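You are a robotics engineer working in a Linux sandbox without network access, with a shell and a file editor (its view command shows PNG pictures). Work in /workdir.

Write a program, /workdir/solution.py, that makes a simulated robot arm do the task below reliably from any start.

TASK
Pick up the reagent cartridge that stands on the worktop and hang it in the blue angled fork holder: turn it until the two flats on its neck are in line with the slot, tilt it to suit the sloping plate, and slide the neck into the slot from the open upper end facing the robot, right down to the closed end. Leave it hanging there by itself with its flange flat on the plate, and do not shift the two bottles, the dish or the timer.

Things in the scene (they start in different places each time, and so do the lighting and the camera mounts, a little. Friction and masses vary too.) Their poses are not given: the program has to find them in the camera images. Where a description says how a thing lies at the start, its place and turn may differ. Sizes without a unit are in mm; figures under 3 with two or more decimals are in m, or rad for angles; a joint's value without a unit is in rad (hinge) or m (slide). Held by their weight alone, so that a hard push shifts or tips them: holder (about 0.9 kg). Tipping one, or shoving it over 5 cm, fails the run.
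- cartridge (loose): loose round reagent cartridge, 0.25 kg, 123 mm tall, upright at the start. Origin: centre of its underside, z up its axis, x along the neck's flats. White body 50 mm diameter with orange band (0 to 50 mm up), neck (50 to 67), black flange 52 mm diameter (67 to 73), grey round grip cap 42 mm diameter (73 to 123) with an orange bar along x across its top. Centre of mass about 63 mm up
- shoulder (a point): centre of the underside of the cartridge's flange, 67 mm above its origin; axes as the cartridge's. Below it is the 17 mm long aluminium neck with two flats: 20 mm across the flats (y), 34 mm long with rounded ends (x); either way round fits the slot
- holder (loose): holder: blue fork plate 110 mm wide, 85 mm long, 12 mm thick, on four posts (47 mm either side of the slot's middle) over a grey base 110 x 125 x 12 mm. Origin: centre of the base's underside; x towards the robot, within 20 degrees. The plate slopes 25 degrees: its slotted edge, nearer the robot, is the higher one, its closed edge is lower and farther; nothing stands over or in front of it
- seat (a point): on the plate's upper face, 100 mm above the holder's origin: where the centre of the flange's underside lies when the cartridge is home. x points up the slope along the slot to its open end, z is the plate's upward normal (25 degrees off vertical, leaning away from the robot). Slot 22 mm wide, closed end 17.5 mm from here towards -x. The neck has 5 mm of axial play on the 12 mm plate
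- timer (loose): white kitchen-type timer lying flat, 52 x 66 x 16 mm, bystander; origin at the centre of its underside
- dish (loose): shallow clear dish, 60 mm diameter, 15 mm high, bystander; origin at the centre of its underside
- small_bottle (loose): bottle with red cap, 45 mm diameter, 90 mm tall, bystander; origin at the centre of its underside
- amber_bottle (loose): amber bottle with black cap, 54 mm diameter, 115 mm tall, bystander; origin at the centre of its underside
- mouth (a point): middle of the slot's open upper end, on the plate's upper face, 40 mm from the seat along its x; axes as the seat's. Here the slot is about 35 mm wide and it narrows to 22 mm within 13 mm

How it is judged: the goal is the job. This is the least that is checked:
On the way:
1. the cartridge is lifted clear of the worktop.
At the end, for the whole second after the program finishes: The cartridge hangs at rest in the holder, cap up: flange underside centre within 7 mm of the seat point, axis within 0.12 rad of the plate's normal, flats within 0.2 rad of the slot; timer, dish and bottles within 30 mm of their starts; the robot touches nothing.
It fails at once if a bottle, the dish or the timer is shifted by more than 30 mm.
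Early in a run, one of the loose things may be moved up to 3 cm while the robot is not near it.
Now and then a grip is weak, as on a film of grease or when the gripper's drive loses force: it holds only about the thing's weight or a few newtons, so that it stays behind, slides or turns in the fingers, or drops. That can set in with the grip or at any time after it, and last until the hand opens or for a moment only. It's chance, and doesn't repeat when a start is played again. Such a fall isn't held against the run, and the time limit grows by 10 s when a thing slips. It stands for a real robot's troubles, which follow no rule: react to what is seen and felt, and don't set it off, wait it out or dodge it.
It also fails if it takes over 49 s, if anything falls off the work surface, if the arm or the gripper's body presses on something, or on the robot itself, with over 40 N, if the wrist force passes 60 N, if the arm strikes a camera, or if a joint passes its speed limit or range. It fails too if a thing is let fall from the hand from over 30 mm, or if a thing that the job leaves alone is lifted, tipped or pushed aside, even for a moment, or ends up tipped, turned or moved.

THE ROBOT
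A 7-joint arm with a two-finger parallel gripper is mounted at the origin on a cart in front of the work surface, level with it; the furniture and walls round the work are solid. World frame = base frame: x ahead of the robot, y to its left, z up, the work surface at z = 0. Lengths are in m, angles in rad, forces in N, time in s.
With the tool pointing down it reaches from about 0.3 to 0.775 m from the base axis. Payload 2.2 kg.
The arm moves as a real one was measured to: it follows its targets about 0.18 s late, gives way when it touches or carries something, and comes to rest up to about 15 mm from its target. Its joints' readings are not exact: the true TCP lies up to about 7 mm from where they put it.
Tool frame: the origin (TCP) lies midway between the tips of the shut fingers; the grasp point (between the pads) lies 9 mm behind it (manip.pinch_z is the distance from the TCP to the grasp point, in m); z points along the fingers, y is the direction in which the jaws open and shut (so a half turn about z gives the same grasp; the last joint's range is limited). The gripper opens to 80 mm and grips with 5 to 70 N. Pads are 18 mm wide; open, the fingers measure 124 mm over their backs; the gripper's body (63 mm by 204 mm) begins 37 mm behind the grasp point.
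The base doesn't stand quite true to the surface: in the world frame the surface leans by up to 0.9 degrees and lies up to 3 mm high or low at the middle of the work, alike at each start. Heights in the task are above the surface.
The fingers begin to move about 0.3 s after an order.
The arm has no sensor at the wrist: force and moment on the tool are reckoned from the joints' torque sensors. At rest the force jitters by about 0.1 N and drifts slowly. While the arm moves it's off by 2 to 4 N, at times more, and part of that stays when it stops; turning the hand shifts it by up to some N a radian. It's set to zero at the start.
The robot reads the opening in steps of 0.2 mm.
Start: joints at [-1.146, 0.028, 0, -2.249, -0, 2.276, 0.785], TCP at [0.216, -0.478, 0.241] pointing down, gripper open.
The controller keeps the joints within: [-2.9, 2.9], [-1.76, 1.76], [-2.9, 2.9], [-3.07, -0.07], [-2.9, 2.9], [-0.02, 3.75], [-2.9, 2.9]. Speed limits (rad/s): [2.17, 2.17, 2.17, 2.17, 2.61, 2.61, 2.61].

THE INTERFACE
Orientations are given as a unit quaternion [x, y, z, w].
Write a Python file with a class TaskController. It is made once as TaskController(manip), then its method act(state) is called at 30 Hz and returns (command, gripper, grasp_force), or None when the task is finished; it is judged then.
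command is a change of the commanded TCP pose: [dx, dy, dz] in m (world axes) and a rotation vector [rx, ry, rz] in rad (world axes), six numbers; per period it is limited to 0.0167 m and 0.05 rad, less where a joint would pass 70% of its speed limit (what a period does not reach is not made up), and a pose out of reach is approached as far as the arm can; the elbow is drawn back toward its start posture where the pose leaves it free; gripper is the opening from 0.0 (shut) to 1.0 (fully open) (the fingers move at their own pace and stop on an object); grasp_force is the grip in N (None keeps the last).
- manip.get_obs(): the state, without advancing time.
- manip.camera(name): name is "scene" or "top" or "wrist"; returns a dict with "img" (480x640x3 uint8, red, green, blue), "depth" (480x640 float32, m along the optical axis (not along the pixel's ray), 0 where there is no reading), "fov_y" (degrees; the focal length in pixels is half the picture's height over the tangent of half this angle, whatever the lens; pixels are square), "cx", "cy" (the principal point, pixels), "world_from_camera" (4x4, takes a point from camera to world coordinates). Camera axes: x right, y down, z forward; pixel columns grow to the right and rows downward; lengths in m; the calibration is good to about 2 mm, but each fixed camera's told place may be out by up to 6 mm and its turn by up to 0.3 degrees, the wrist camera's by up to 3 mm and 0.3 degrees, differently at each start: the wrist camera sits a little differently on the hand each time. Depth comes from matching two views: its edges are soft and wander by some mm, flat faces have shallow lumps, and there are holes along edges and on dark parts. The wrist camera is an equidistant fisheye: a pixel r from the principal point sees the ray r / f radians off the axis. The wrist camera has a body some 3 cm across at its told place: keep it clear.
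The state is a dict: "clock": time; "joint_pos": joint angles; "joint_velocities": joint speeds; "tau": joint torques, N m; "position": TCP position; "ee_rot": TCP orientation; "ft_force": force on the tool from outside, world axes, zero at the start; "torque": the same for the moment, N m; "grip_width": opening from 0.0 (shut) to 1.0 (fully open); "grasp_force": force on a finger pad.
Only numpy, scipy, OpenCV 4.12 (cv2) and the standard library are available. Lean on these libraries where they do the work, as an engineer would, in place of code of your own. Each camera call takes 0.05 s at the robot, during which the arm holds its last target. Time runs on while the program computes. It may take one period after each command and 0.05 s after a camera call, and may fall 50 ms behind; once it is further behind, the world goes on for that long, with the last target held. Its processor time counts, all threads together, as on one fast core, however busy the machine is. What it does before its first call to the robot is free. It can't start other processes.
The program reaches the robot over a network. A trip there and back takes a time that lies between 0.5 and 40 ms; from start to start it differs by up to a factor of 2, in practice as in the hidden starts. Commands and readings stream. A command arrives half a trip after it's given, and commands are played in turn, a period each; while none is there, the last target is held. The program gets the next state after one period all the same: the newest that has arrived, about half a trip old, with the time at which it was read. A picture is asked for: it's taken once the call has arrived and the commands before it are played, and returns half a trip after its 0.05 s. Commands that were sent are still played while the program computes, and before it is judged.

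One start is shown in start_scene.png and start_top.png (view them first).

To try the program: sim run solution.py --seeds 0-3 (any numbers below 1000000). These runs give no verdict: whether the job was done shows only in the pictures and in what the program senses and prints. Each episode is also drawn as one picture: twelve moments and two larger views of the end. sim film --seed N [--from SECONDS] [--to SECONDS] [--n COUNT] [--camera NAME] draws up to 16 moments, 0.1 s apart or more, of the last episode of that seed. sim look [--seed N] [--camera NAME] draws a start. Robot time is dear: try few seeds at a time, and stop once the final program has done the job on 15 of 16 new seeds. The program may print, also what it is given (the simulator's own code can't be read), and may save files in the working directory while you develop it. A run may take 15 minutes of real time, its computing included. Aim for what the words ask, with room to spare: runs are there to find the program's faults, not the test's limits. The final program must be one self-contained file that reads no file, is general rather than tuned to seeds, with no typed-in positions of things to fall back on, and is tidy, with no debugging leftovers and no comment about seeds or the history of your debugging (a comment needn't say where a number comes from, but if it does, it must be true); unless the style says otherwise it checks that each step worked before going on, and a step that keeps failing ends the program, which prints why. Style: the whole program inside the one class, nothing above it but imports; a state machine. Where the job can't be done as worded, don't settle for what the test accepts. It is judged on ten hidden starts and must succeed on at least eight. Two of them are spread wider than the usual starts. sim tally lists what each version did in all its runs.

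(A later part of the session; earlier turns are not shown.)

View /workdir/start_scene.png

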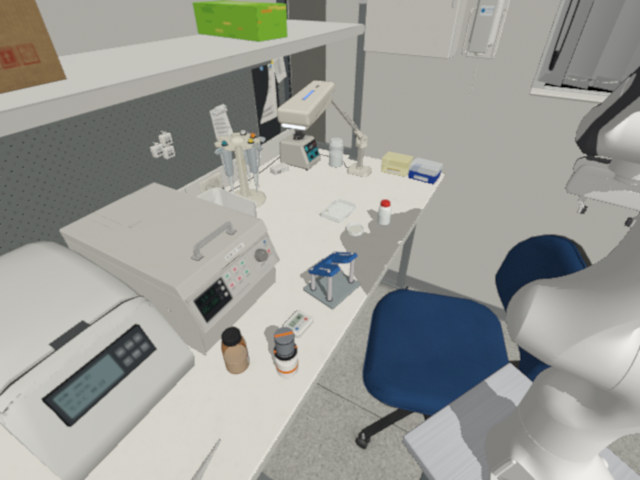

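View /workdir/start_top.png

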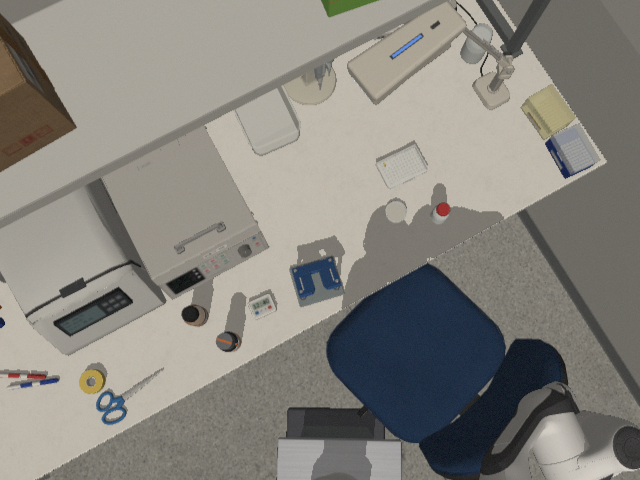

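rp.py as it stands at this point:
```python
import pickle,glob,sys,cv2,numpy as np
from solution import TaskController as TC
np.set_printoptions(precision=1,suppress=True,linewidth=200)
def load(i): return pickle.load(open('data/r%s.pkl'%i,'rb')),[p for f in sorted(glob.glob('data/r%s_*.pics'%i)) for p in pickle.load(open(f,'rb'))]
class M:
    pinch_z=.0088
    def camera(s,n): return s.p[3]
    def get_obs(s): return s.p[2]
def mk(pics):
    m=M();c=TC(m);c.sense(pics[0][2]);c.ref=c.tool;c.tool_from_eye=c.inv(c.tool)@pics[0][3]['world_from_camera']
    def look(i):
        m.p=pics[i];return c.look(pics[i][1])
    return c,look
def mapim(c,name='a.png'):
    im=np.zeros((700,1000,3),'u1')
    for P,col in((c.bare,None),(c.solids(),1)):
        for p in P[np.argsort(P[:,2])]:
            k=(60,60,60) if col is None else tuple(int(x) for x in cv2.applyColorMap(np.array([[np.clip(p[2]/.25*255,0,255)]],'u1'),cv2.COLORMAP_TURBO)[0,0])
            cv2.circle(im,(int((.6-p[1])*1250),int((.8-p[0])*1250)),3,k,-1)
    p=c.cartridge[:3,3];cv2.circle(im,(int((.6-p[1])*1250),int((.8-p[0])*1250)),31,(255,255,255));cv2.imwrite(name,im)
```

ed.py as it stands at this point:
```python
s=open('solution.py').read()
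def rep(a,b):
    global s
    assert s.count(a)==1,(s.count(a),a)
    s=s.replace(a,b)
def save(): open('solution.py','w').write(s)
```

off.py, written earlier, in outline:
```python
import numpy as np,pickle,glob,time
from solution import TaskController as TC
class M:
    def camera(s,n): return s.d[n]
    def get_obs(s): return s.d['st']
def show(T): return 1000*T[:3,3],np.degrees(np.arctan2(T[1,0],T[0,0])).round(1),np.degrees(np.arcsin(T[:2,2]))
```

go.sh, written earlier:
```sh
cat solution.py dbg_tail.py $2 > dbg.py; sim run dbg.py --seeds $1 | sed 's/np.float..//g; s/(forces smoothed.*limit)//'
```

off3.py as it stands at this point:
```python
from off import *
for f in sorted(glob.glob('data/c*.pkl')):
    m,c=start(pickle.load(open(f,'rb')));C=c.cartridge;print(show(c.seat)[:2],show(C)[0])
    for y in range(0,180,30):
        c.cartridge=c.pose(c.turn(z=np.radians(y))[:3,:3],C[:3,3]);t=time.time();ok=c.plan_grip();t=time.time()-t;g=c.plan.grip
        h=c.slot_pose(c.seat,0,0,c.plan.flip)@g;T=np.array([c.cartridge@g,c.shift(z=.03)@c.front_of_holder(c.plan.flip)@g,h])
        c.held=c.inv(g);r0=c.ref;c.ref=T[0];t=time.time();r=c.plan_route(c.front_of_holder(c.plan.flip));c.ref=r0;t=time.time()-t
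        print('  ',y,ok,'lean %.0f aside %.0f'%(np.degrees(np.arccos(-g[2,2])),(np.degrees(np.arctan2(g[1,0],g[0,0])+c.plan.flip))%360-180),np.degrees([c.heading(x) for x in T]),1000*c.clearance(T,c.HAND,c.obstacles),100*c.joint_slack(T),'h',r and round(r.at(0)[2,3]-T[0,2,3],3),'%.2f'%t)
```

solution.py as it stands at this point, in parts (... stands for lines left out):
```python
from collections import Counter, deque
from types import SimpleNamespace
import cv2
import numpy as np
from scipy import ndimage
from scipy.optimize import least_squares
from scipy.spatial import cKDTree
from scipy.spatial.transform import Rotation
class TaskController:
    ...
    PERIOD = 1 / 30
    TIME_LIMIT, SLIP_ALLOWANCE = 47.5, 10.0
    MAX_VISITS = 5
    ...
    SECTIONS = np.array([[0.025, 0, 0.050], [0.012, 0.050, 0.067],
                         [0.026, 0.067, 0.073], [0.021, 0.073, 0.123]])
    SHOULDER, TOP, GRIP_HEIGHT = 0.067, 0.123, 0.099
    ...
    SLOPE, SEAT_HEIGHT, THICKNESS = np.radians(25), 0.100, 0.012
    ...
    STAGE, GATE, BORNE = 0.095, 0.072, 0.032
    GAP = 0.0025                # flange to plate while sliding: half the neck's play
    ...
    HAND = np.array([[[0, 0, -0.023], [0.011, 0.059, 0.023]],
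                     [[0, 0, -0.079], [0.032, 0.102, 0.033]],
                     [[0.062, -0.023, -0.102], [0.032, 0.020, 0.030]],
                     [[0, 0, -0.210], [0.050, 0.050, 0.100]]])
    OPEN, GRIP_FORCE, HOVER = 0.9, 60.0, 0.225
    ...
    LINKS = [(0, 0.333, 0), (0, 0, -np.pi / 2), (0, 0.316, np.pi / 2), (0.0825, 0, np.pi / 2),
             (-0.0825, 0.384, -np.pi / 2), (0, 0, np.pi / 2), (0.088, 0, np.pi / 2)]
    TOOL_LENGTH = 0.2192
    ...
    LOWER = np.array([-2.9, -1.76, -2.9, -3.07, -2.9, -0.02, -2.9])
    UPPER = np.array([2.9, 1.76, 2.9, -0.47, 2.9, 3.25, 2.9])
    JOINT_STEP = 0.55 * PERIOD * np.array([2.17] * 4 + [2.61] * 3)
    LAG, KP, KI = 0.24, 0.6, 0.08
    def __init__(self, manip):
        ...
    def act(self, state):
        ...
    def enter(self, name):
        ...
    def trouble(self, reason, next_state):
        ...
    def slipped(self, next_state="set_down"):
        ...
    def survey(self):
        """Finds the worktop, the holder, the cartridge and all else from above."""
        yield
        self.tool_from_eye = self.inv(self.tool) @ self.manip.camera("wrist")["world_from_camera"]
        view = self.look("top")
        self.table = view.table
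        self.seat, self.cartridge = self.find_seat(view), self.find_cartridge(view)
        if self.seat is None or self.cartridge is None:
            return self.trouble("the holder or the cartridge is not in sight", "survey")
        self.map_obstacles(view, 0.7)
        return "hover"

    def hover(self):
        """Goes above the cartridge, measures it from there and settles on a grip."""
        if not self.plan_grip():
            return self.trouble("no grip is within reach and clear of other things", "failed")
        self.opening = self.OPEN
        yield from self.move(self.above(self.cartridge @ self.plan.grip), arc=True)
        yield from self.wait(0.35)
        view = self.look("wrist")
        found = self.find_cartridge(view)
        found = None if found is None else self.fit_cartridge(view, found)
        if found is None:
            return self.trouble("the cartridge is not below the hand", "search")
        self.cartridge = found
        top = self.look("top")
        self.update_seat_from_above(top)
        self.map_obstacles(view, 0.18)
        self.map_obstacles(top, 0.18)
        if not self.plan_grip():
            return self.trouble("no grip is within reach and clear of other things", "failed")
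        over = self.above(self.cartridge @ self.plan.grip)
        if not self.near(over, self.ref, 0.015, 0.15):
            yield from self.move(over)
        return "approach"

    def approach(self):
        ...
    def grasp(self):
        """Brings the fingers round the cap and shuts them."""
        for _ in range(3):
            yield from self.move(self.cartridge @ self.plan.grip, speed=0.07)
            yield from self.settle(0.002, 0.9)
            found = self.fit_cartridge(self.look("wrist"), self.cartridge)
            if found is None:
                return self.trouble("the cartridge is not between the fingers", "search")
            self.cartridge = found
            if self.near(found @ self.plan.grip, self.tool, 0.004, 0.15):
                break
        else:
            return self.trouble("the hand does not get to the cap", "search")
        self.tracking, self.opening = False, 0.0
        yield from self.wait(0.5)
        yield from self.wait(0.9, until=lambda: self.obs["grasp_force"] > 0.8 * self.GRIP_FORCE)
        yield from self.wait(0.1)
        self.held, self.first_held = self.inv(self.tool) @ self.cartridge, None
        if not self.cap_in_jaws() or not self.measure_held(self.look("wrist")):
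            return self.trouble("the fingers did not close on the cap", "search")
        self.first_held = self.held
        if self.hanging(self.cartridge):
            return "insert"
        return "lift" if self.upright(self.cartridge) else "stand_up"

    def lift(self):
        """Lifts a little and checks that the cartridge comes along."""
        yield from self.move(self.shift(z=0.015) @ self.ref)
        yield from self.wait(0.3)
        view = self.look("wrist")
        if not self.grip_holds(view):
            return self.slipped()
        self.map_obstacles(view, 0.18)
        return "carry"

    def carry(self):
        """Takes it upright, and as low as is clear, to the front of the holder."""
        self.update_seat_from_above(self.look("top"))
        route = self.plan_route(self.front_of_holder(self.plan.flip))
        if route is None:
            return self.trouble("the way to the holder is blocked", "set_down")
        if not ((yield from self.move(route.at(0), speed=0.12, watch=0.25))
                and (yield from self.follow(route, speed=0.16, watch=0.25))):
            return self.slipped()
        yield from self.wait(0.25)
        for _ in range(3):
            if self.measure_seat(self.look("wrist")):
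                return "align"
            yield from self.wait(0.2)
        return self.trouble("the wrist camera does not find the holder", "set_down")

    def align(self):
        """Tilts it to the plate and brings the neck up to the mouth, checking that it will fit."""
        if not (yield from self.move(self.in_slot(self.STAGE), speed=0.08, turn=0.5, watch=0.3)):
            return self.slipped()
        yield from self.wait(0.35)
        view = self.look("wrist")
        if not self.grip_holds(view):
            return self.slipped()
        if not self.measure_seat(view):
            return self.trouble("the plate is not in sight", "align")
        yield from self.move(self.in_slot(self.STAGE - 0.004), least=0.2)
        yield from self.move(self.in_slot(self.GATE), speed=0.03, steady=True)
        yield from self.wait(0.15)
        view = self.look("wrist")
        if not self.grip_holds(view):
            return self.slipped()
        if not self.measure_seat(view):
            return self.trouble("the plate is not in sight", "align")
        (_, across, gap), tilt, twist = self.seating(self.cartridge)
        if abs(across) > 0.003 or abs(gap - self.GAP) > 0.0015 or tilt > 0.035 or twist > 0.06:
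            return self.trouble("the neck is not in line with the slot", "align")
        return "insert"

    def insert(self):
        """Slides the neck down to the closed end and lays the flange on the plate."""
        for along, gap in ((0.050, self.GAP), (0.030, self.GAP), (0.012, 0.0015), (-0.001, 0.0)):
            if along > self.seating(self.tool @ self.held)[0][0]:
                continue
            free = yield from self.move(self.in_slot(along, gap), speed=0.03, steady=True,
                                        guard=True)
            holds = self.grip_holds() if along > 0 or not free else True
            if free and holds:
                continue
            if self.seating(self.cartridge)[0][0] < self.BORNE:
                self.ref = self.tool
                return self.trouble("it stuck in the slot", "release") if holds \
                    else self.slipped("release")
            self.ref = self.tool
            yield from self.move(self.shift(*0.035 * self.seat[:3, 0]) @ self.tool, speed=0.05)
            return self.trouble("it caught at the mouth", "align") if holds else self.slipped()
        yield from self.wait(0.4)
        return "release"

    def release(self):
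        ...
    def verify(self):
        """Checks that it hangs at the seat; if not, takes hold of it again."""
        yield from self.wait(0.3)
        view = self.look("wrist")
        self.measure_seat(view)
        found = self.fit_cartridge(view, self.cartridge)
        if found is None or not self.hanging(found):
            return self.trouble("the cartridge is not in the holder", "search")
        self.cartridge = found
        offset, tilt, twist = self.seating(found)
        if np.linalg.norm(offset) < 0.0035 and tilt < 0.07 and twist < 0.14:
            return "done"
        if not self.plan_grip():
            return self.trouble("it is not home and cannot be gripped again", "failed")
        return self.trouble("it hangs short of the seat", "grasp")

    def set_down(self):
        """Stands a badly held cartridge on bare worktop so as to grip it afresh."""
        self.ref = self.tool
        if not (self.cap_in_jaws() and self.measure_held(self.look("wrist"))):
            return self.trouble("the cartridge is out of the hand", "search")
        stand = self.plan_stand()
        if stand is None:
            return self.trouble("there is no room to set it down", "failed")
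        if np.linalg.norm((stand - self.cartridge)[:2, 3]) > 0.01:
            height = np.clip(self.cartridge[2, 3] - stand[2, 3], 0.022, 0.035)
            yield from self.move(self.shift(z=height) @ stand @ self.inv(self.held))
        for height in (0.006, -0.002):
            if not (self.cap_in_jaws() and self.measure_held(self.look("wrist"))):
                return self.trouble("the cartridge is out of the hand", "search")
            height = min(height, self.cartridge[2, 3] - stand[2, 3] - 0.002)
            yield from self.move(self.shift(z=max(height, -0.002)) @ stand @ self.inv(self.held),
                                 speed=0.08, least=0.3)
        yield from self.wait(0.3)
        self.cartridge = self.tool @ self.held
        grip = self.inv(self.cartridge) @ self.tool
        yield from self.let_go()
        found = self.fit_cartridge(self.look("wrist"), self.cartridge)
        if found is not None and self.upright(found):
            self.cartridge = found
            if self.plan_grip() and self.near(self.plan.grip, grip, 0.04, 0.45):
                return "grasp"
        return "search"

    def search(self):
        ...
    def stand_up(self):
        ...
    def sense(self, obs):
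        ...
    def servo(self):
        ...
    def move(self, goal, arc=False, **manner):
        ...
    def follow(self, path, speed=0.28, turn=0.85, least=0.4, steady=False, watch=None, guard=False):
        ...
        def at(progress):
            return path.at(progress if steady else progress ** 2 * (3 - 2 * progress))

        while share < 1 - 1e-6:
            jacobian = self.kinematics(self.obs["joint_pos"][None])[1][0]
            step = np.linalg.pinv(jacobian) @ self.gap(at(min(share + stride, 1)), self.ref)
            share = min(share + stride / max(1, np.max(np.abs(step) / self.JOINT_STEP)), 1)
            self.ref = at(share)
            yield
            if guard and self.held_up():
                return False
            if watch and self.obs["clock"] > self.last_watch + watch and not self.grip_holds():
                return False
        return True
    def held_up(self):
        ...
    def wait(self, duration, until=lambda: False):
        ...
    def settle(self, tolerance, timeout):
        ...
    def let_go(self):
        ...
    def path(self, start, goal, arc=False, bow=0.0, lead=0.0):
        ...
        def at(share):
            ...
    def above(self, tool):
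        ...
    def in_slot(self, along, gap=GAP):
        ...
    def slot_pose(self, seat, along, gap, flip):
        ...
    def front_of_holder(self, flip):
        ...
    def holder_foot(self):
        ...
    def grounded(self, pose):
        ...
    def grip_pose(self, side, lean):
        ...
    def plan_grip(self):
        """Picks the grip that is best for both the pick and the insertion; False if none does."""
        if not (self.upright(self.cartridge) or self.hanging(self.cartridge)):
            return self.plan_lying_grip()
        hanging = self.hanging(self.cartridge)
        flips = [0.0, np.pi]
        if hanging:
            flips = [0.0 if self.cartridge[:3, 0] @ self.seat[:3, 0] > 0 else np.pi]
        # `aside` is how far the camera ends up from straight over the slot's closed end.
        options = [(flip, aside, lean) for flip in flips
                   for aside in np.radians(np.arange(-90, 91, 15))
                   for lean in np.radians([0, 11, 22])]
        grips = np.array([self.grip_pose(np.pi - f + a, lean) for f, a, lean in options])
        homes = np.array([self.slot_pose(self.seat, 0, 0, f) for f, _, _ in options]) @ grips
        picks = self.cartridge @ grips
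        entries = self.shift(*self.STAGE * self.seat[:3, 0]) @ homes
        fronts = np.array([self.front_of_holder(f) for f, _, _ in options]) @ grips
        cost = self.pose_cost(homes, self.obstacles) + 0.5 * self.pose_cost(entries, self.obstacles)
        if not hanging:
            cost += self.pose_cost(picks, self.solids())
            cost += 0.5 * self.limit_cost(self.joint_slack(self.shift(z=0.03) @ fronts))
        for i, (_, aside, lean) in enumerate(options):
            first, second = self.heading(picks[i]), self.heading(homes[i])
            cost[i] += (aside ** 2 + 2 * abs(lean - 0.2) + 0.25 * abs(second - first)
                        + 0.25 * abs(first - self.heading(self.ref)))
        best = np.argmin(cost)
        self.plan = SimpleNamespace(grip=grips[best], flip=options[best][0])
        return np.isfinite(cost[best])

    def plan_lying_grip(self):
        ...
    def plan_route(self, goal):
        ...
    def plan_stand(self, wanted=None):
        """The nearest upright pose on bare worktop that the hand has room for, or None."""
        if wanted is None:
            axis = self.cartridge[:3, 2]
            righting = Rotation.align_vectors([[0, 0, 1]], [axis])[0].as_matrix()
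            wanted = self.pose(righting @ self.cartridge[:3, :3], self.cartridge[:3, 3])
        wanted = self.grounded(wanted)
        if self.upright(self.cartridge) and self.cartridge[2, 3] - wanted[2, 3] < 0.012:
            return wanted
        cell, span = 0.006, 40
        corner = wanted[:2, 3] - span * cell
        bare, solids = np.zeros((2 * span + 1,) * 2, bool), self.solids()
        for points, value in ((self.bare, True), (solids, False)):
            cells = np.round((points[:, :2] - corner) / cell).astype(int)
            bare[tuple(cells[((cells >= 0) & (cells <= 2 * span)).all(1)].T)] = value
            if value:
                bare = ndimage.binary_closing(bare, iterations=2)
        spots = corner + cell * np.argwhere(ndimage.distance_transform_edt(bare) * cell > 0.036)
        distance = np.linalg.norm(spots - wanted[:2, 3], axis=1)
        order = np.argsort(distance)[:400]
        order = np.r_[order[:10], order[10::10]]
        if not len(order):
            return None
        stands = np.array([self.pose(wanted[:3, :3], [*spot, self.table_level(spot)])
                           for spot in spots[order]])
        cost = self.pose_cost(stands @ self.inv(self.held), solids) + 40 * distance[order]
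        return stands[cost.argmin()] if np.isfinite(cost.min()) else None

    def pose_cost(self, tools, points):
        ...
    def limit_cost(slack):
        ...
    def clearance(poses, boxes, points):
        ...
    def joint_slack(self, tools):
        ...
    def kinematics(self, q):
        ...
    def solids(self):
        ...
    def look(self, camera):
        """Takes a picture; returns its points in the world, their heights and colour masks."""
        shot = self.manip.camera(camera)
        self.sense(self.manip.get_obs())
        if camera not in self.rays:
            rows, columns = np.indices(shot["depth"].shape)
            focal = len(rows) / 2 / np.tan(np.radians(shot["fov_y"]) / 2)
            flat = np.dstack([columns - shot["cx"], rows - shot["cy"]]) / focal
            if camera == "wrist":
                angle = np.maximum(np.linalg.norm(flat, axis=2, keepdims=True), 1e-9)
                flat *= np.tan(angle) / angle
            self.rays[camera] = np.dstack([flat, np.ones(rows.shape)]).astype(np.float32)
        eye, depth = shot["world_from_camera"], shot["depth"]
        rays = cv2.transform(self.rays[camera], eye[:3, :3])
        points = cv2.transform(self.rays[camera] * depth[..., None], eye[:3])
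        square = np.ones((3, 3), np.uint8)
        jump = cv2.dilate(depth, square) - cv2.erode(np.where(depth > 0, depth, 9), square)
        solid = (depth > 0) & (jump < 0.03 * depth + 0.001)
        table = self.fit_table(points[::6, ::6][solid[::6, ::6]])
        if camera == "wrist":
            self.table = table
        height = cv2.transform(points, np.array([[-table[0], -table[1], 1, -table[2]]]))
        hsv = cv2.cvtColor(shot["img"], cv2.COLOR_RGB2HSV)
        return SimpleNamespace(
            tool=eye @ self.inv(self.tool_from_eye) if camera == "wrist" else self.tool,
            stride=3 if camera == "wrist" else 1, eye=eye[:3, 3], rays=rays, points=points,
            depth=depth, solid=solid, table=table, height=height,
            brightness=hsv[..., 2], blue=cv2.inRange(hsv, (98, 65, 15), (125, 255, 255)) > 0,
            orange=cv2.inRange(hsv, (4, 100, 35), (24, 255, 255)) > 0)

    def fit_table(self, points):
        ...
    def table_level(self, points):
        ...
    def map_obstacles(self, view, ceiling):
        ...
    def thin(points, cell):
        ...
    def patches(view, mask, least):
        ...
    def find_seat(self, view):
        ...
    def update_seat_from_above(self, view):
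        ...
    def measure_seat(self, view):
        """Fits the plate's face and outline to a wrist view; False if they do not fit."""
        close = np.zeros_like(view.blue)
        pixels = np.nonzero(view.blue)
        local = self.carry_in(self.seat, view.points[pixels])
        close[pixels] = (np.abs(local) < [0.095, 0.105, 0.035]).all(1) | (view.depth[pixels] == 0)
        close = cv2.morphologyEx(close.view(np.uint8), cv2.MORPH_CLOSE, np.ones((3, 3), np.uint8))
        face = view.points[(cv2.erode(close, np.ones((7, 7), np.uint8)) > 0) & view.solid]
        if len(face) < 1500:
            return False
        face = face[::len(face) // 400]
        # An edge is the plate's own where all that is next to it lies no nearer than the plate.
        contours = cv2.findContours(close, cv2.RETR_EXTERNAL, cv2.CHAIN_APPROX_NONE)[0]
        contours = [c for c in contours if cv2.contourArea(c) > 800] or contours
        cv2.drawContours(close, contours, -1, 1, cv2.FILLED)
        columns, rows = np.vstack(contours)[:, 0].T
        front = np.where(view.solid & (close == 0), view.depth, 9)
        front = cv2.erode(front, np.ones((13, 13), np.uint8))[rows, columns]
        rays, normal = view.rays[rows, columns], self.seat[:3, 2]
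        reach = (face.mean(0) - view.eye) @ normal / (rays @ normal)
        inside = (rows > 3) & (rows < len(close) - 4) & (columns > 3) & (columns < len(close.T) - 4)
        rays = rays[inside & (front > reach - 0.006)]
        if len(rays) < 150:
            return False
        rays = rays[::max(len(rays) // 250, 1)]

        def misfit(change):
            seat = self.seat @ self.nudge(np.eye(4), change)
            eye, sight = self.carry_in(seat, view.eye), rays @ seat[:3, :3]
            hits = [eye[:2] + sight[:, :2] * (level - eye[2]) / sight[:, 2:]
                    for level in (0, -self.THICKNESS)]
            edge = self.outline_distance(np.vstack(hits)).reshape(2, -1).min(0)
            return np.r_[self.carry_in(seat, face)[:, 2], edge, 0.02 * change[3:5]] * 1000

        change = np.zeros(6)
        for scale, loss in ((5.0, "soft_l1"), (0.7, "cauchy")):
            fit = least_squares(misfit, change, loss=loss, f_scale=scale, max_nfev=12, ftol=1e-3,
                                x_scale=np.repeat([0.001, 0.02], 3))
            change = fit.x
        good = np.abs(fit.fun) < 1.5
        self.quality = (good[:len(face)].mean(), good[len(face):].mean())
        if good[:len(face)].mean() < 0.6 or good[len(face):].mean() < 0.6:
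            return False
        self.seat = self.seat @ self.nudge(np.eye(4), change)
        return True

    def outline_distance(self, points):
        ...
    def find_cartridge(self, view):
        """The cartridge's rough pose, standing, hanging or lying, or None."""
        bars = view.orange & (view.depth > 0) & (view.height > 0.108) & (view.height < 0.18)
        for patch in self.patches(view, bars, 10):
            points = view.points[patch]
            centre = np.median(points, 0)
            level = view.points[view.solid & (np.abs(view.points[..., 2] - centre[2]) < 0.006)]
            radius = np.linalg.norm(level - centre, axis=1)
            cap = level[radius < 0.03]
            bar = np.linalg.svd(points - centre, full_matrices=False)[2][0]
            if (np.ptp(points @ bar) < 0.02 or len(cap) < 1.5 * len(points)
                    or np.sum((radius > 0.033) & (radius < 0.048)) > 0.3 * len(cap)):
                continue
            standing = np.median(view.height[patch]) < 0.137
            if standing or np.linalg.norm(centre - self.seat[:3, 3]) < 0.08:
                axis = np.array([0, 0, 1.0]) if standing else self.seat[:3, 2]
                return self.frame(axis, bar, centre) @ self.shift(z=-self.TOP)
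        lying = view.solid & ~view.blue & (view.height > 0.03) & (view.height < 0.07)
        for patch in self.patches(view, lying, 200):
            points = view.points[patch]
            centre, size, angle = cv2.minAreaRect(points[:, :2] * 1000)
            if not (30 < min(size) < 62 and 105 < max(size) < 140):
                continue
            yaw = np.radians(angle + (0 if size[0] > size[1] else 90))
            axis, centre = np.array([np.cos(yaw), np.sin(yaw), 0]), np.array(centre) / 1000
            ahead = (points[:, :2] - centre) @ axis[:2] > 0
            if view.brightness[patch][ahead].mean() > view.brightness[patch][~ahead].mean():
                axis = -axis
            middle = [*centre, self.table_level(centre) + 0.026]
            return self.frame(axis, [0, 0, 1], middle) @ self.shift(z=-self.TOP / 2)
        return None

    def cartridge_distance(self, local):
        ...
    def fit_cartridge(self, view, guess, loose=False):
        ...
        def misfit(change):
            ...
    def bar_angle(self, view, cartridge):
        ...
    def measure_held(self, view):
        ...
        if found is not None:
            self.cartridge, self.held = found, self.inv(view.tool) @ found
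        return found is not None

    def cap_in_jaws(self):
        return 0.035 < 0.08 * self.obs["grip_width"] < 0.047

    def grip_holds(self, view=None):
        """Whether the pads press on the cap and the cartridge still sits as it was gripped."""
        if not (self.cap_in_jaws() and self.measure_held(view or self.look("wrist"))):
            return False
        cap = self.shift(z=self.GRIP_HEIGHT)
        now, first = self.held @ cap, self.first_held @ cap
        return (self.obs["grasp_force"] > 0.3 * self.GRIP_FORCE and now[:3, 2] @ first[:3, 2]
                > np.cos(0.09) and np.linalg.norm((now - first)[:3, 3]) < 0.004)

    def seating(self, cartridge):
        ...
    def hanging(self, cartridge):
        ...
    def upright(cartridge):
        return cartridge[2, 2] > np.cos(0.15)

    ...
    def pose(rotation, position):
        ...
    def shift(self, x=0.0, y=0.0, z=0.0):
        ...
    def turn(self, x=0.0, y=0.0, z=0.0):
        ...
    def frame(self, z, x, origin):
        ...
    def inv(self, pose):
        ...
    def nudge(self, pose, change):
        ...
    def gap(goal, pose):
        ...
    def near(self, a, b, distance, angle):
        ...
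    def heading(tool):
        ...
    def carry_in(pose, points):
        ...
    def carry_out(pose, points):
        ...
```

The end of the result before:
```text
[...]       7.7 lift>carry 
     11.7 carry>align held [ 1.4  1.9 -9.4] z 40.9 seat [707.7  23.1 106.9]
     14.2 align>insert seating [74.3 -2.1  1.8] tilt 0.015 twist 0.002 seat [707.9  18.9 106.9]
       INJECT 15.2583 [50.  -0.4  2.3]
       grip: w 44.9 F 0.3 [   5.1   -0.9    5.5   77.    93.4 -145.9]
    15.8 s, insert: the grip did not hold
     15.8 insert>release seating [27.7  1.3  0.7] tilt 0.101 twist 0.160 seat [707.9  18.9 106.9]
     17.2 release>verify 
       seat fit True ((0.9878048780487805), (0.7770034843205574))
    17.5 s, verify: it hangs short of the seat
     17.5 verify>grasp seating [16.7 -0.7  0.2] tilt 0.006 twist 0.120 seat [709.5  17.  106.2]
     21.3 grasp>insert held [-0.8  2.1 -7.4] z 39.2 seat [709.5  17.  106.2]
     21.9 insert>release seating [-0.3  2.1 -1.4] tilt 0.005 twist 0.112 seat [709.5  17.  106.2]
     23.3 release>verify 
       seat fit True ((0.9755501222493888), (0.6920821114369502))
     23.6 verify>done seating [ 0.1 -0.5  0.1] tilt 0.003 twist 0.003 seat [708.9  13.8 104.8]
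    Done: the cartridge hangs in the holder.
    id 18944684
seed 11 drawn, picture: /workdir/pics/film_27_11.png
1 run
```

```bash
cd /workdir; sim film --seed 8 --from 9.4 --to 12.2 --n 12; sim film --seed 9 --from 13.5 --to 17 --n 12
```

View /workdir/pics/film_24_8.png

View /workdir/pics/film_25_9.png

```text
picture: /workdir/pics/part_2_8.png
picture: /workdir/pics/part_3_9.png
```

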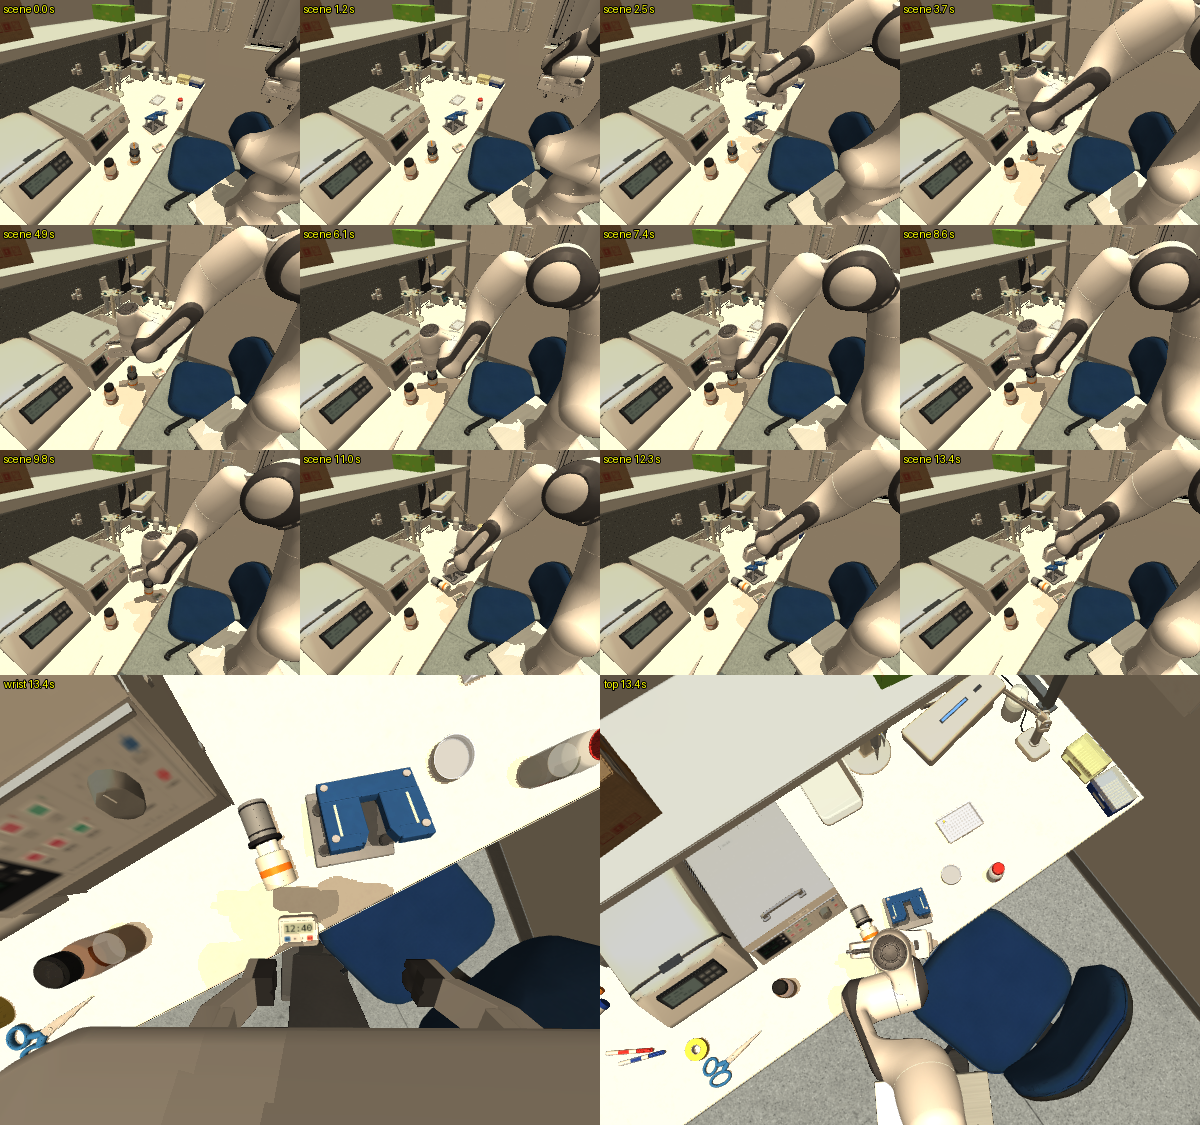

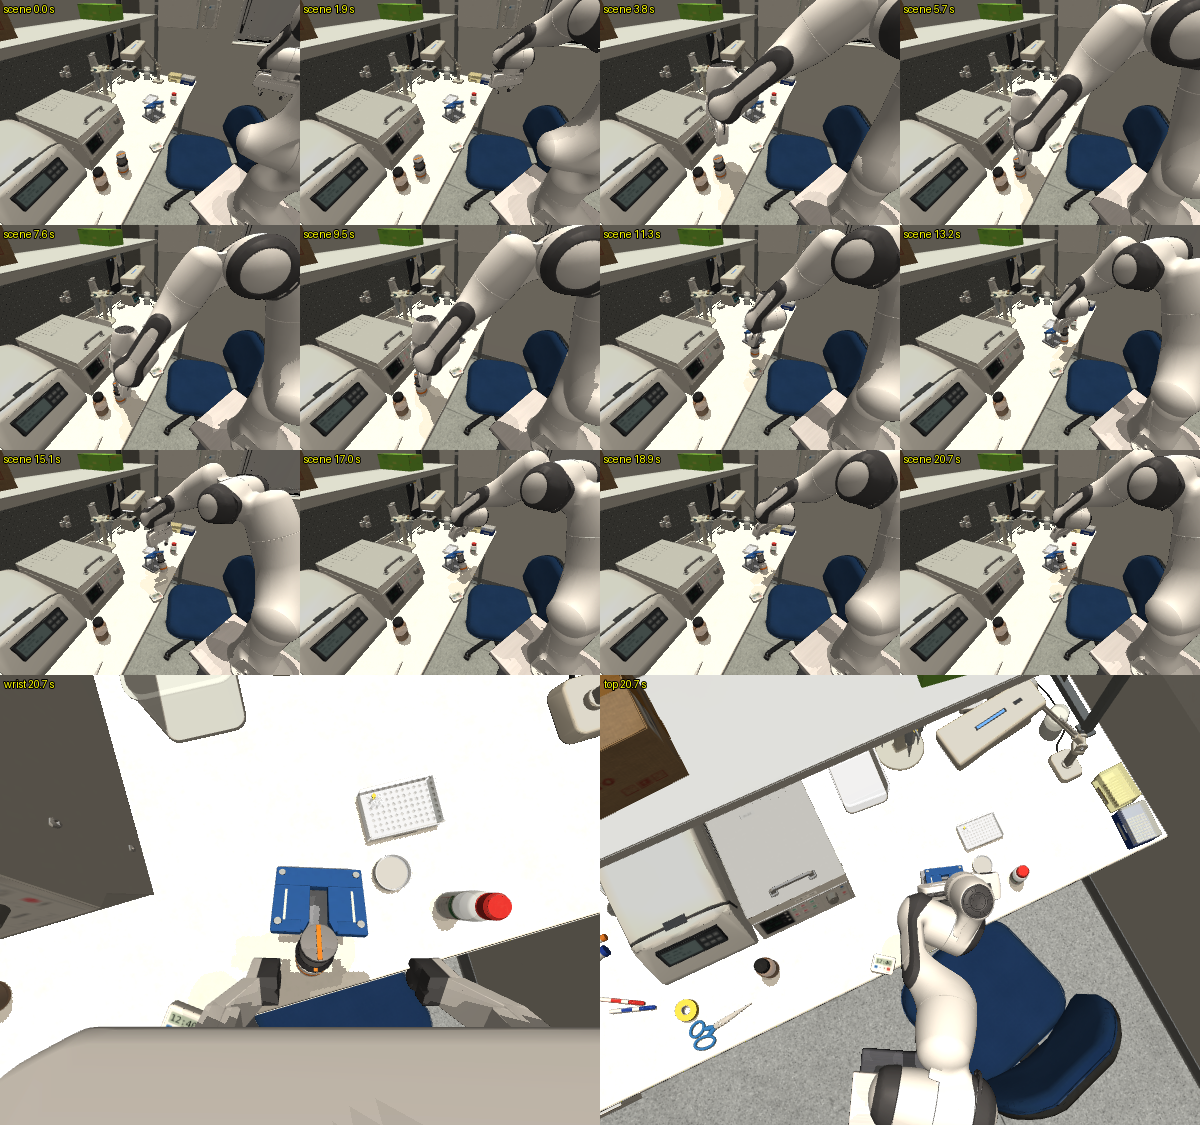

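```bash
cd /workdir; cat > t2.py <<'E'
from rp import *
import solution,inspect,textwrap
src=textwrap.dedent(inspect.getsource(TC.measure_seat)).replace("rays = rays[inside &","sel=inside & (front > reach - 0.006);px=np.c_[columns,rows][sel];px=px[::max(len(px) // 250, 1)]\n    rays = rays[inside &").replace("    good =","    self.px=px;self.res=fit.fun[len(face):-2]\n    good =")
d={};exec(src,solution.__dict__,d);TC.measure_seat=d['measure_seat']
o=[]
for rid,k in((18815147,'carry'),(18815147,'align'),(18944684,'verify'),(18944684,'align')):
    log,pics=load(rid);c,look=mk(pics);i=[j for j,p in enumerate(pics) if p[0]==k][-1];c.seat=pics[i][4];v=look(i);print(c.measure_seat(v),c.quality)
    im=cv2.resize(pics[i][3]['img'][...,::-1],None,fx=1.4,fy=1.4)
    for p,r in zip(c.px,c.res): cv2.circle(im,tuple((p*1.4).astype(int).tolist()),2,(0,255,0) if abs(r)<1.5 else (0,0,255) if r>0 else (0,255,255),-1)
    o.append(im)
cv2.imwrite('a.png',np.vstack([np.hstack(o[:2]),np.hstack(o[2:])]))
E
python3 t2.py
```

View /workdir/a.png

```text
True (np.float64(0.8684863523573201), np.float64(0.6804511278195489))
True (np.float64(0.9503722084367245), np.float64(0.878419452887538))
True (np.float64(0.9755501222493888), np.float64(0.6920821114369502))
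True (np.float64(0.9578163771712159), np.float64(0.9097472924187726))
```

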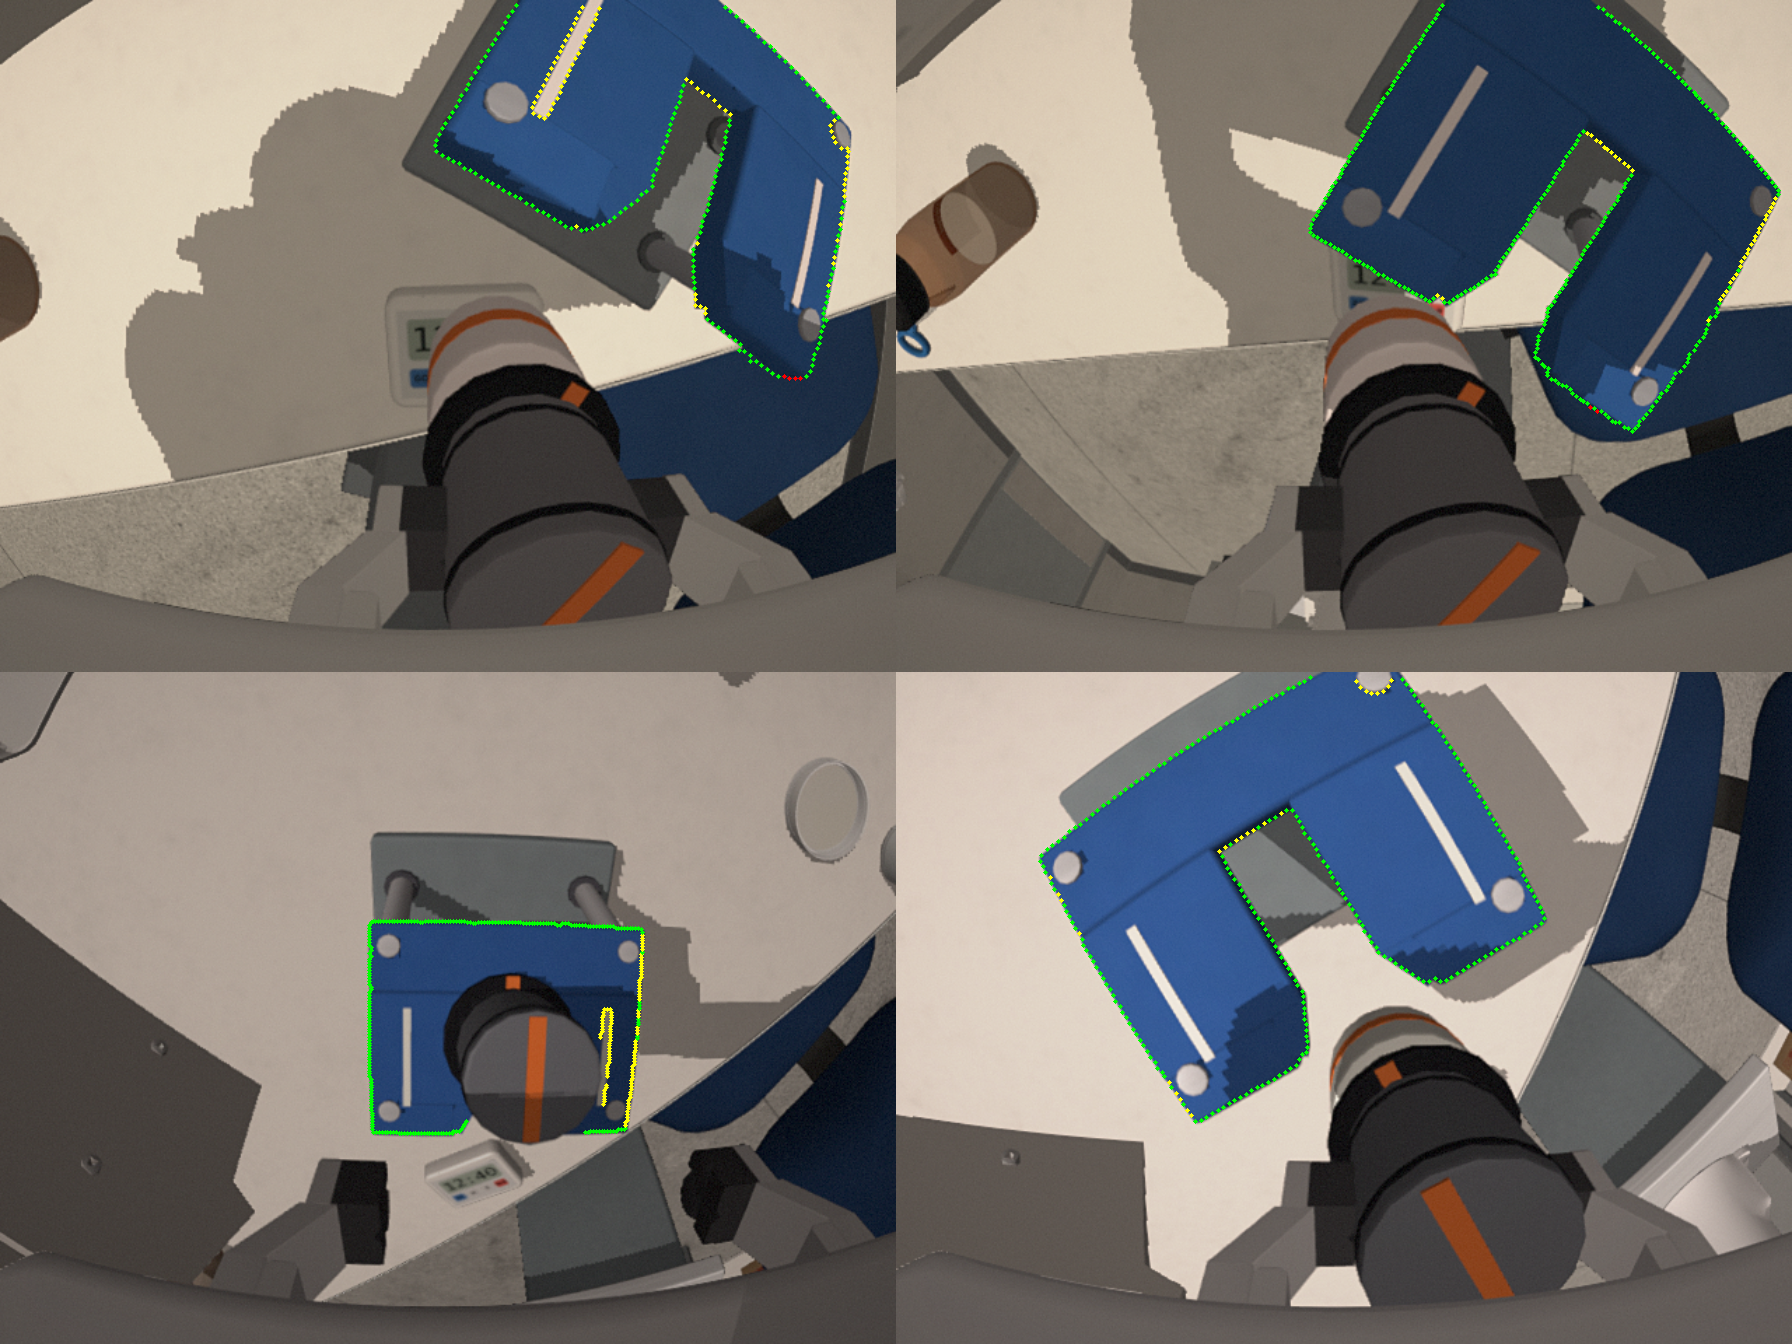

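```bash
cd /workdir; cat > p5.py <<'E'
from ed import *
# plate edges
rep("        # An edge is the plate's own where all that is next to it lies no nearer than the plate.\n","        # An edge is the plate's own where the depth falls away and nothing stands in front.\n")
rep('''        rays, normal = view.rays[rows, columns], self.seat[:3, 2]
''','''        behind = cv2.dilate(view.depth, np.ones((9, 9), np.uint8))[rows, columns]
        rays, normal = view.rays[rows, columns], self.seat[:3, 2]
''')
rep("rays[inside & (front > reach - 0.006)]","rays[inside & (front > reach - 0.006) & (behind > reach + 0.012)]")
rep('''            seat = self.seat @ self.nudge(np.eye(4), change)
            eye,''','''            seat, inset = self.seat @ self.nudge(np.eye(4), change[:6]), change[6]
            eye,''')
rep(".reshape(2, -1).min(0)\n",".reshape(2, -1).min(0) + inset\n")
rep("edge, 0.02 * change[3:5]] * 1000","edge, 0.02 * change[3:5], 2 * inset] * 1000")
rep('''        change = np.zeros(6)
''','''        change = np.zeros(7)        # the pose's change, and how far the colour ends inside the edge
''')
rep("x_scale=np.repeat([0.001, 0.02], 3))","x_scale=[0.001] * 3 + [0.02] * 3 + [0.001])")
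rep("        self.seat = self.seat @ self.nudge(np.eye(4), change)","        self.seat = self.seat @ self.nudge(np.eye(4), change[:6])")
# leaning
a=s.index("            standing = np.median");b=s.index("        lying = view.solid")
rep(s[a:b],'''            lid = view.points[view.solid & (np.abs(view.points[..., 2] - centre[2]) < 0.012)]
            lid = lid[np.linalg.norm(lid - centre, axis=1) < 0.016]
            axis = np.linalg.svd(lid - lid.mean(0), full_matrices=False)[2][2]
            axis = np.sign(axis[2]) * axis if abs(axis[2]) < np.cos(view.tilt_noise) else [0, 0, 1]
            return self.frame(axis, bar, centre) @ self.shift(z=-self.TOP)
''')
rep('''            lid = view.points[view.solid & (np.abs(view.points[..., 2] - centre[2]) < 0.012)]
            lid = lid[np.linalg.norm(lid - centre, axis=1) < 0.016]
''','''            lid = level[radius < 0.016]
''')
rep("(np.abs(view.points[..., 2] - centre[2]) < 0.006)]","(np.abs(view.points[..., 2] - centre[2]) < 0.009)]")
rep('''            radius = np.linalg.norm(level - centre, axis=1)
            cap = level[radius < 0.03]
''','''            level = level[np.linalg.norm(self.carry_in(self.seat, level)[:, 2:], axis=1) > 0.004]
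            radius = np.linalg.norm(level - centre, axis=1)
            cap = level[radius < 0.03]
''')
rep('''            level = level[np.linalg.norm(self.carry_in(self.seat, level)[:, 2:], axis=1) > 0.004]
''','')
rep("level = view.points[view.solid & (np.abs(view.points[..., 2] - centre[2]) < 0.009)]","level = view.points[view.solid & ~view.blue & (np.abs(view.height - height) < 0.009)]")
rep("            centre = np.median(points, 0)\n","            centre, height = np.median(points, 0), np.median(view.height[patch])\n")
rep("(view.height > 0.108)","(view.height > 0.103)")
rep("np.cos(view.tilt_noise)","np.cos(0.25)")
rep("standing, hanging or lying","standing, leaning, hanging or lying")
rep("(4, 100, 35), (24, 255, 255)","(4, 90, 35), (27, 255, 255)")
rep('''        if not (self.upright(self.cartridge) or self.hanging(self.cartridge)):
''','''        if self.lying(self.cartridge):
''')
rep('''"lift" if self.upright(self.cartridge) else "stand_up"''','''"stand_up" if self.lying(self.cartridge) else "lift"''')
rep('''        return cartridge[2, 2] > np.cos(0.15)
''','''        return cartridge[2, 2] > np.cos(0.1)

    @staticmethod
    def lying(cartridge):
        return cartridge[2, 2] < 0.5

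    def righted(self, cartridge):
        """The pose turned upright about its underside's centre."""
        righting = Rotation.align_vectors([[0, 0, 1]], [cartridge[:3, 2]])[0].as_matrix()
        return self.pose(righting @ cartridge[:3, :3], cartridge[:3, 3])
''')
a=s.index("        if wanted is None:");b=s.index("        if self.upright(self.cartridge) and")
rep(s[a:b],"        wanted = self.grounded(self.righted(self.cartridge) if wanted is None else wanted)\n")
rep('''        yield from self.move(self.shift(z=0.015) @ self.ref)
''','''        raised = self.shift(z=0.015) @ self.ref
        if not self.upright(self.cartridge):
            raised = self.shift(z=0.012) @ self.righted(self.cartridge) @ self.inv(self.held)
        yield from self.move(raised, speed=0.06, turn=0.5)
''')
rep("Lifts a little and checks","Lifts a little, off whatever it leans on, and checks")
# hover
rep('''        if not self.plan_grip():
            return self.trouble("no grip is within reach and clear of other things", "failed")
        self.opening = self.OPEN
        yield from self.move(self.above(self.cartridge @ self.plan.grip), arc=True)
''','''        middle = (self.cartridge @ self.shift(z=self.TOP / 2))[:3, 3]
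        over = self.shift(*middle) @ self.turn(z=np.arctan2(middle[1], middle[0])) @ self.turn(np.pi)
        if self.plan_grip():
            over = self.cartridge @ self.plan.grip
        yield from self.move(self.above(over), arc=True)
''')
rep('''return self.trouble("no grip is within reach and clear of other things", "failed")''','''return self.trouble("no grip is within reach and clear of other things", "search")''')
rep('''        view = self.look("top")
        self.table = view.table''','''        view = self.look("top" if self.visits["survey"] < 2 else "scene")
        self.table = view.table''')
# watch
rep('''            if watch and self.obs["clock"] > self.last_watch + watch and not self.grip_holds():
                return False
''','''            if watch and not self.pads_press():
                return False
            if watch and self.obs["clock"] > self.last_watch + watch and not self.grip_holds():
                return False
''')
rep('''    def grip_holds(self''','''    def pads_press(self):
        return self.cap_in_jaws() and self.obs["grasp_force"] > 0.3 * self.GRIP_FORCE

    def grip_holds(self''')
rep("if not (self.cap_in_jaws() and self.measure_held(view or","if not (self.pads_press() and self.measure_held(view or")
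rep('''        return (self.obs["grasp_force"] > 0.3 * self.GRIP_FORCE and now[:3, 2] @ first[:3, 2]
                > np.cos(0.09) and np.linalg.norm((now - first)[:3, 3]) < 0.004)
''','''        return (now[:3, 2] @ first[:3, 2] > np.cos(0.09)
                and np.linalg.norm((now - first)[:3, 3]) < 0.004)
''')
a=s.index('            holds = self.grip_holds() if');b=s.index('        yield from self.wait(0.4)\n        return "release"')
rep(s[a:b],'''            if not (self.cap_in_jaws() and self.measure_held(self.look("wrist"))):
                return self.slipped("release")
            offset, tilt, _ = self.seating(self.cartridge)
            if free and tilt < 0.15 and offset[2] > -0.0025:
                continue
            self.ref = self.tool
            if offset[0] < self.BORNE:
                return self.trouble("it does not slide on in the slot", "release")
            yield from self.move(self.shift(*0.035 * self.seat[:3, 0]) @ self.tool, speed=0.05)
            return self.trouble("it does not enter the slot", "align")
''')
rep('''        yield from self.wait(0.4)
        return "release"''','''        yield from self.wait(0.3)
        return "release"''')
save()
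E
python3 p5.py; python3 t2.py 2>&1 | head -4
cat > t3.py <<'E'
from rp import *
from off import show,start
for f in sorted(glob.glob('data/c*.pkl')):
    m,c=start(pickle.load(open(f,'rb')));v=c.look('scene');a,b=c.find_seat(v),c.find_cartridge(v)
    print(*show(c.seat)[:2],*show(c.cartridge),'|',a is not None and show(a)[:2],b is not None and show(b))
log,pics=load(18692741);c,look=mk(pics)
for i,p in enumerate(pics):
    if p[0] in('search','hover') and i>5:
        c.seat=p[4];v=look(i);g=c.find_cartridge(v);print(p[:2],g is not None and show(g))
        if g is not None and p[1]=='wrist': g=c.fit_cartridge(v,g);print('   ',g is not None and show(g),c.quality)
E
python3 t3.py | sed 's/np.float..//g;s/array//g'
cat > i_l.py <<'E'

Dbg=TaskController
class TaskController(Dbg):
    did=False
    def carry(s):
        if s.did: return (yield from super().carry())
        s.did=True
        C=s.ref@s.held; d=np.array([np.cos(DIR),np.sin(DIR),0]); C[:2,3]=SPOT
        yield from s.move(s.shift(z=.02)@C@s.inv(s.held),speed=.2)
        yield from s.move(s.pose(s.turn(*.55*np.cross([0,0,1],d))[:3,:3]@C[:3,:3],C[:3,3]+[0,0,.003])@s.inv(s.held))
        yield from s.let_go()
        yield from s.wait(.5)
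        return s.slipped()
E
(cat i_l.py; echo "DIR,SPOT=-1.05,(.46,.28)") > i_l1.py
bash go.sh 9 i_b.py; bash go.sh 9 i_l1.py
```

```text
True (np.float64(0.8635235732009926), np.float64(0.8801369863013698))
True (np.float64(0.9478908188585607), np.float64(0.9272727272727272))
True (np.float64(0.9779951100244498), np.float64(0.8581081081081081))
True (np.float64(0.9578163771712159), np.float64(0.9185185185185185))
[622.6 102.4 101.9] 163.3 [496.3 244.5   0.6] -84.0 [0. 0.] | (([613. , 106.9, 101.9]), (163.5)) (([489.4, 250.8,  -3. ]), (99.7), ([0., 0.]))
[662.   39.5 105.4] -177.6 [483.  279.7   5.3] 108.9 [0. 0.] | (([663.3,  49.6, 105.5]), (-178.3)) (([483.5, 287.3,   3.2]), (112.7), ([0., 0.]))
[628.  -35.4 100. ] 159.0 [445.6 202.8   2.8] -139.2 [0. 0.] | False (([436.9, 198.2,   3. ]), (-142.3), ([0., 0.]))
[512.8 122.4 104. ] -160.7 [352.4 350.3   4.2] -177.4 [0. 0.] | (([518.8, 112.2, 103.9]), (-162.1)) (([357.2, 343.2,   1.1]), (178.5), ([0., 0.]))
[704.3 -16.9 107.5] 176.8 [464.  273.6   6.3] 142.2 [0. 0.] | False (([469.8, 278.1,   3.4]), (146.2), ([0., 0.]))
[670.3  31.4  97.1] 163.2 [486.6 331.8  -2. ] 131.2 [0. 0.] | False (([488.3, 330.9,   2.3]), (133.7), ([0., 0.]))
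[628.1  70.7  96.1] 171.3 [470.7 212.3  -4.9] -75.1 [0. 0.] | (([632.2,  71.8,  96.1]), (171.8)) (([473.7, 214.8,   2.6]), (114.3), ([0., 0.]))
[664.    7.5 104.2] 169.8 [469.2 287.7   3.3] -123.7 [0. 0.] | False (([466.7, 287.3,  -0.7]), (-126.2), ([0., 0.]))
('search', 'wrist') (([612.4, -92. ,  16.6]), (-166.7), ([23.9,  5. ]))
    (([612.9, -92.6,  15.7]), (-166.6), ([23.8,  4.7])) ((0.9814814814814815), 540, (0.4670177447697599))
('hover', 'wrist') (([610.2, -88.5,  17.2]), (-166.6), ([23.7,  4.5]))
    (([610.9, -88.9,  16.2]), (-166.4), ([23.8,  3.9])) ((0.9688195991091314), 449, (0.465115559539514))
('search', 'wrist') (([610.1, -90.5,  17.5]), (-166.3), ([24. ,  4.8]))
    (([611.4, -89.6,  16.3]), (-166.5), ([23.9,  4.5])) ((0.9652605459057072), 403, (0.4310222420356169))
('hover', 'wrist') (([610.1, -89.1,  17.3]), (-166.4), ([24. ,  4.8]))
    (([611.2, -89.4,  16.4]), (-166.4), ([23.7,  4.4])) ((0.974155069582505), 503, (0.38877605374640356))
('hover', 'top') False
seed 9: ran (30.39 s, 0.42 s of it while the program computed)
  peaks : {'wrist_N': 3.68, 'joint_speed': 0.6}
  printed:
      0.2 survey>hover 
      4.8 hover>approach seat [706.9 -62.1 103.7] cart [429.6 333.3   6. ] lean 11 heading 78 -> 13 room [31.8 87.4] slack [0.4 0.6]
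      5.6 approach>grasp 
      7.6 grasp>lift held [-0.5  2.2 -7.9] z 0.5 seat [706.9 -62.1 103.7]
      8.4 lift>carry 
     12.9 carry>align held [-0.8  2.4 -7.5] z 41.1 seat [705.2 -68.6 108.3]
       INJECT 13.85 [97.3 -4.3 -5.8]
       grip: w 44.6 F 0.0 [ -0.1  -0.    0.7 -30.5  29.2 -20.9]
    14.3 s, align: the grip did not hold
     14.3 align>set_down seating [96.9 -4.4 -8.8] tilt 0.163 twist 0.025 seat [705.2 -68.6 108.3]
    15.0 s, set_down: the cartridge is out of the hand
     15.0 set_down>search 
     17.3 search>hover 
    20.5 s, hover: the cartridge is not below the hand
     20.5 hover>search seat [705.2 -68.6 108.3] cart [-39.6  83.6  16.9] lean 11 heading -25 -> 11 room [  0. 100.] slack [0.3 0.7]
     21.9 search>hover 
    22.9 s, hover: the cartridge is not below the hand
     22.9 hover>search seat [705.2 -68.6 108.3] cart [72.4 30.1 26.3] lean 11 heading 155 -> 11 room [ 63.4 100. ] slack [0.3 0.7]
     24.3 search>hover 
    25.3 s, hover: the cartridge is not below the hand
     25.3 hover>search seat [705.2 -68.6 108.3] cart [72.7 26.5 25.9] lean 11 heading 152 -> 11 room [ 59.7 100. ] slack [0.3 0.7]
     26.7 search>hover 
    27.7 s, hover: the cartridge is not below the hand
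     27.7 hover>search seat [705.2 -68.6 108.3] cart [72.3 29.8 25.9] lean 11 heading 154 -> 11 room [ 63. 100.] slack [0.3 0.7]
     29.0 search>hover 
    Stopped: state 'hover' keeps failing: the cartridge is not below the hand.
    id 19253120
seed 9 drawn, picture: /workdir/pics/film_28_9.png
1 run
seed 9: ran (22.77 s, 0.53 s of it while the program computed)
  peaks : {'wrist_N': 4.07, 'joint_speed': 0.64}
  printed:
      0.2 survey>hover 
      4.7 hover>approach seat [706.9 -62.1 103.7] cart [432.1 333.7   6.1] lean 11 heading 78 -> 13 room [29.  87.4] slack [0.4 0.6]
      5.5 approach>grasp 
      7.6 grasp>lift held [ 0.4  2.3 -7.7] z 0.5 seat [706.9 -62.1 103.7]
      8.3 lift>carry 
    10.7 s, carry: the grip did not hold
     10.7 carry>set_down held [ 0.3  2.3 -7.6] z 6.7 seat [706.9 -62.1 103.7]
    10.7 s, set_down: the cartridge is out of the hand
     10.7 set_down>search 
     11.9 search>hover 
    13.8 s, hover: no grip is within reach and clear of other things
     13.8 hover>search seat [706.9 -62.1 103.7] cart [465.7 237.7  29.7] lean 11 heading -60 -> 13 room [ 0.  87.4] slack [0.8 0.6]
     15.1 search>hover 
    16.0 s, hover: no grip is within reach and clear of other things
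     16.0 hover>search seat [706.9 -62.1 103.7] cart [466.2 237.1  29.6] lean 11 heading -60 -> 13 room [ 0.  87.4] slack [0.8 0.6]
     17.2 search>hover 
    18.1 s, hover: no grip is within reach and clear of other things
     18.1 hover>search seat [706.9 -62.1 103.7] cart [465.8 237.5  29.7] lean 11 heading -60 -> 13 room [ 0.  87.4] slack [0.8 0.6]
     19.3 search>hover 
    20.2 s, hover: no grip is within reach and clear of other things
     20.2 hover>search seat [706.9 -62.1 103.7] cart [465.3 238.1  29.6] lean 11 heading -60 -> 13 room [ 0.  87.4] slack [0.8 0.6]
     21.4 search>hover 
    Stopped: state 'hover' keeps failing: no grip is within reach and clear of other things.
    id 19463386
seed 9 drawn, picture: /workdir/pics/film_29_9.png
1 run
```

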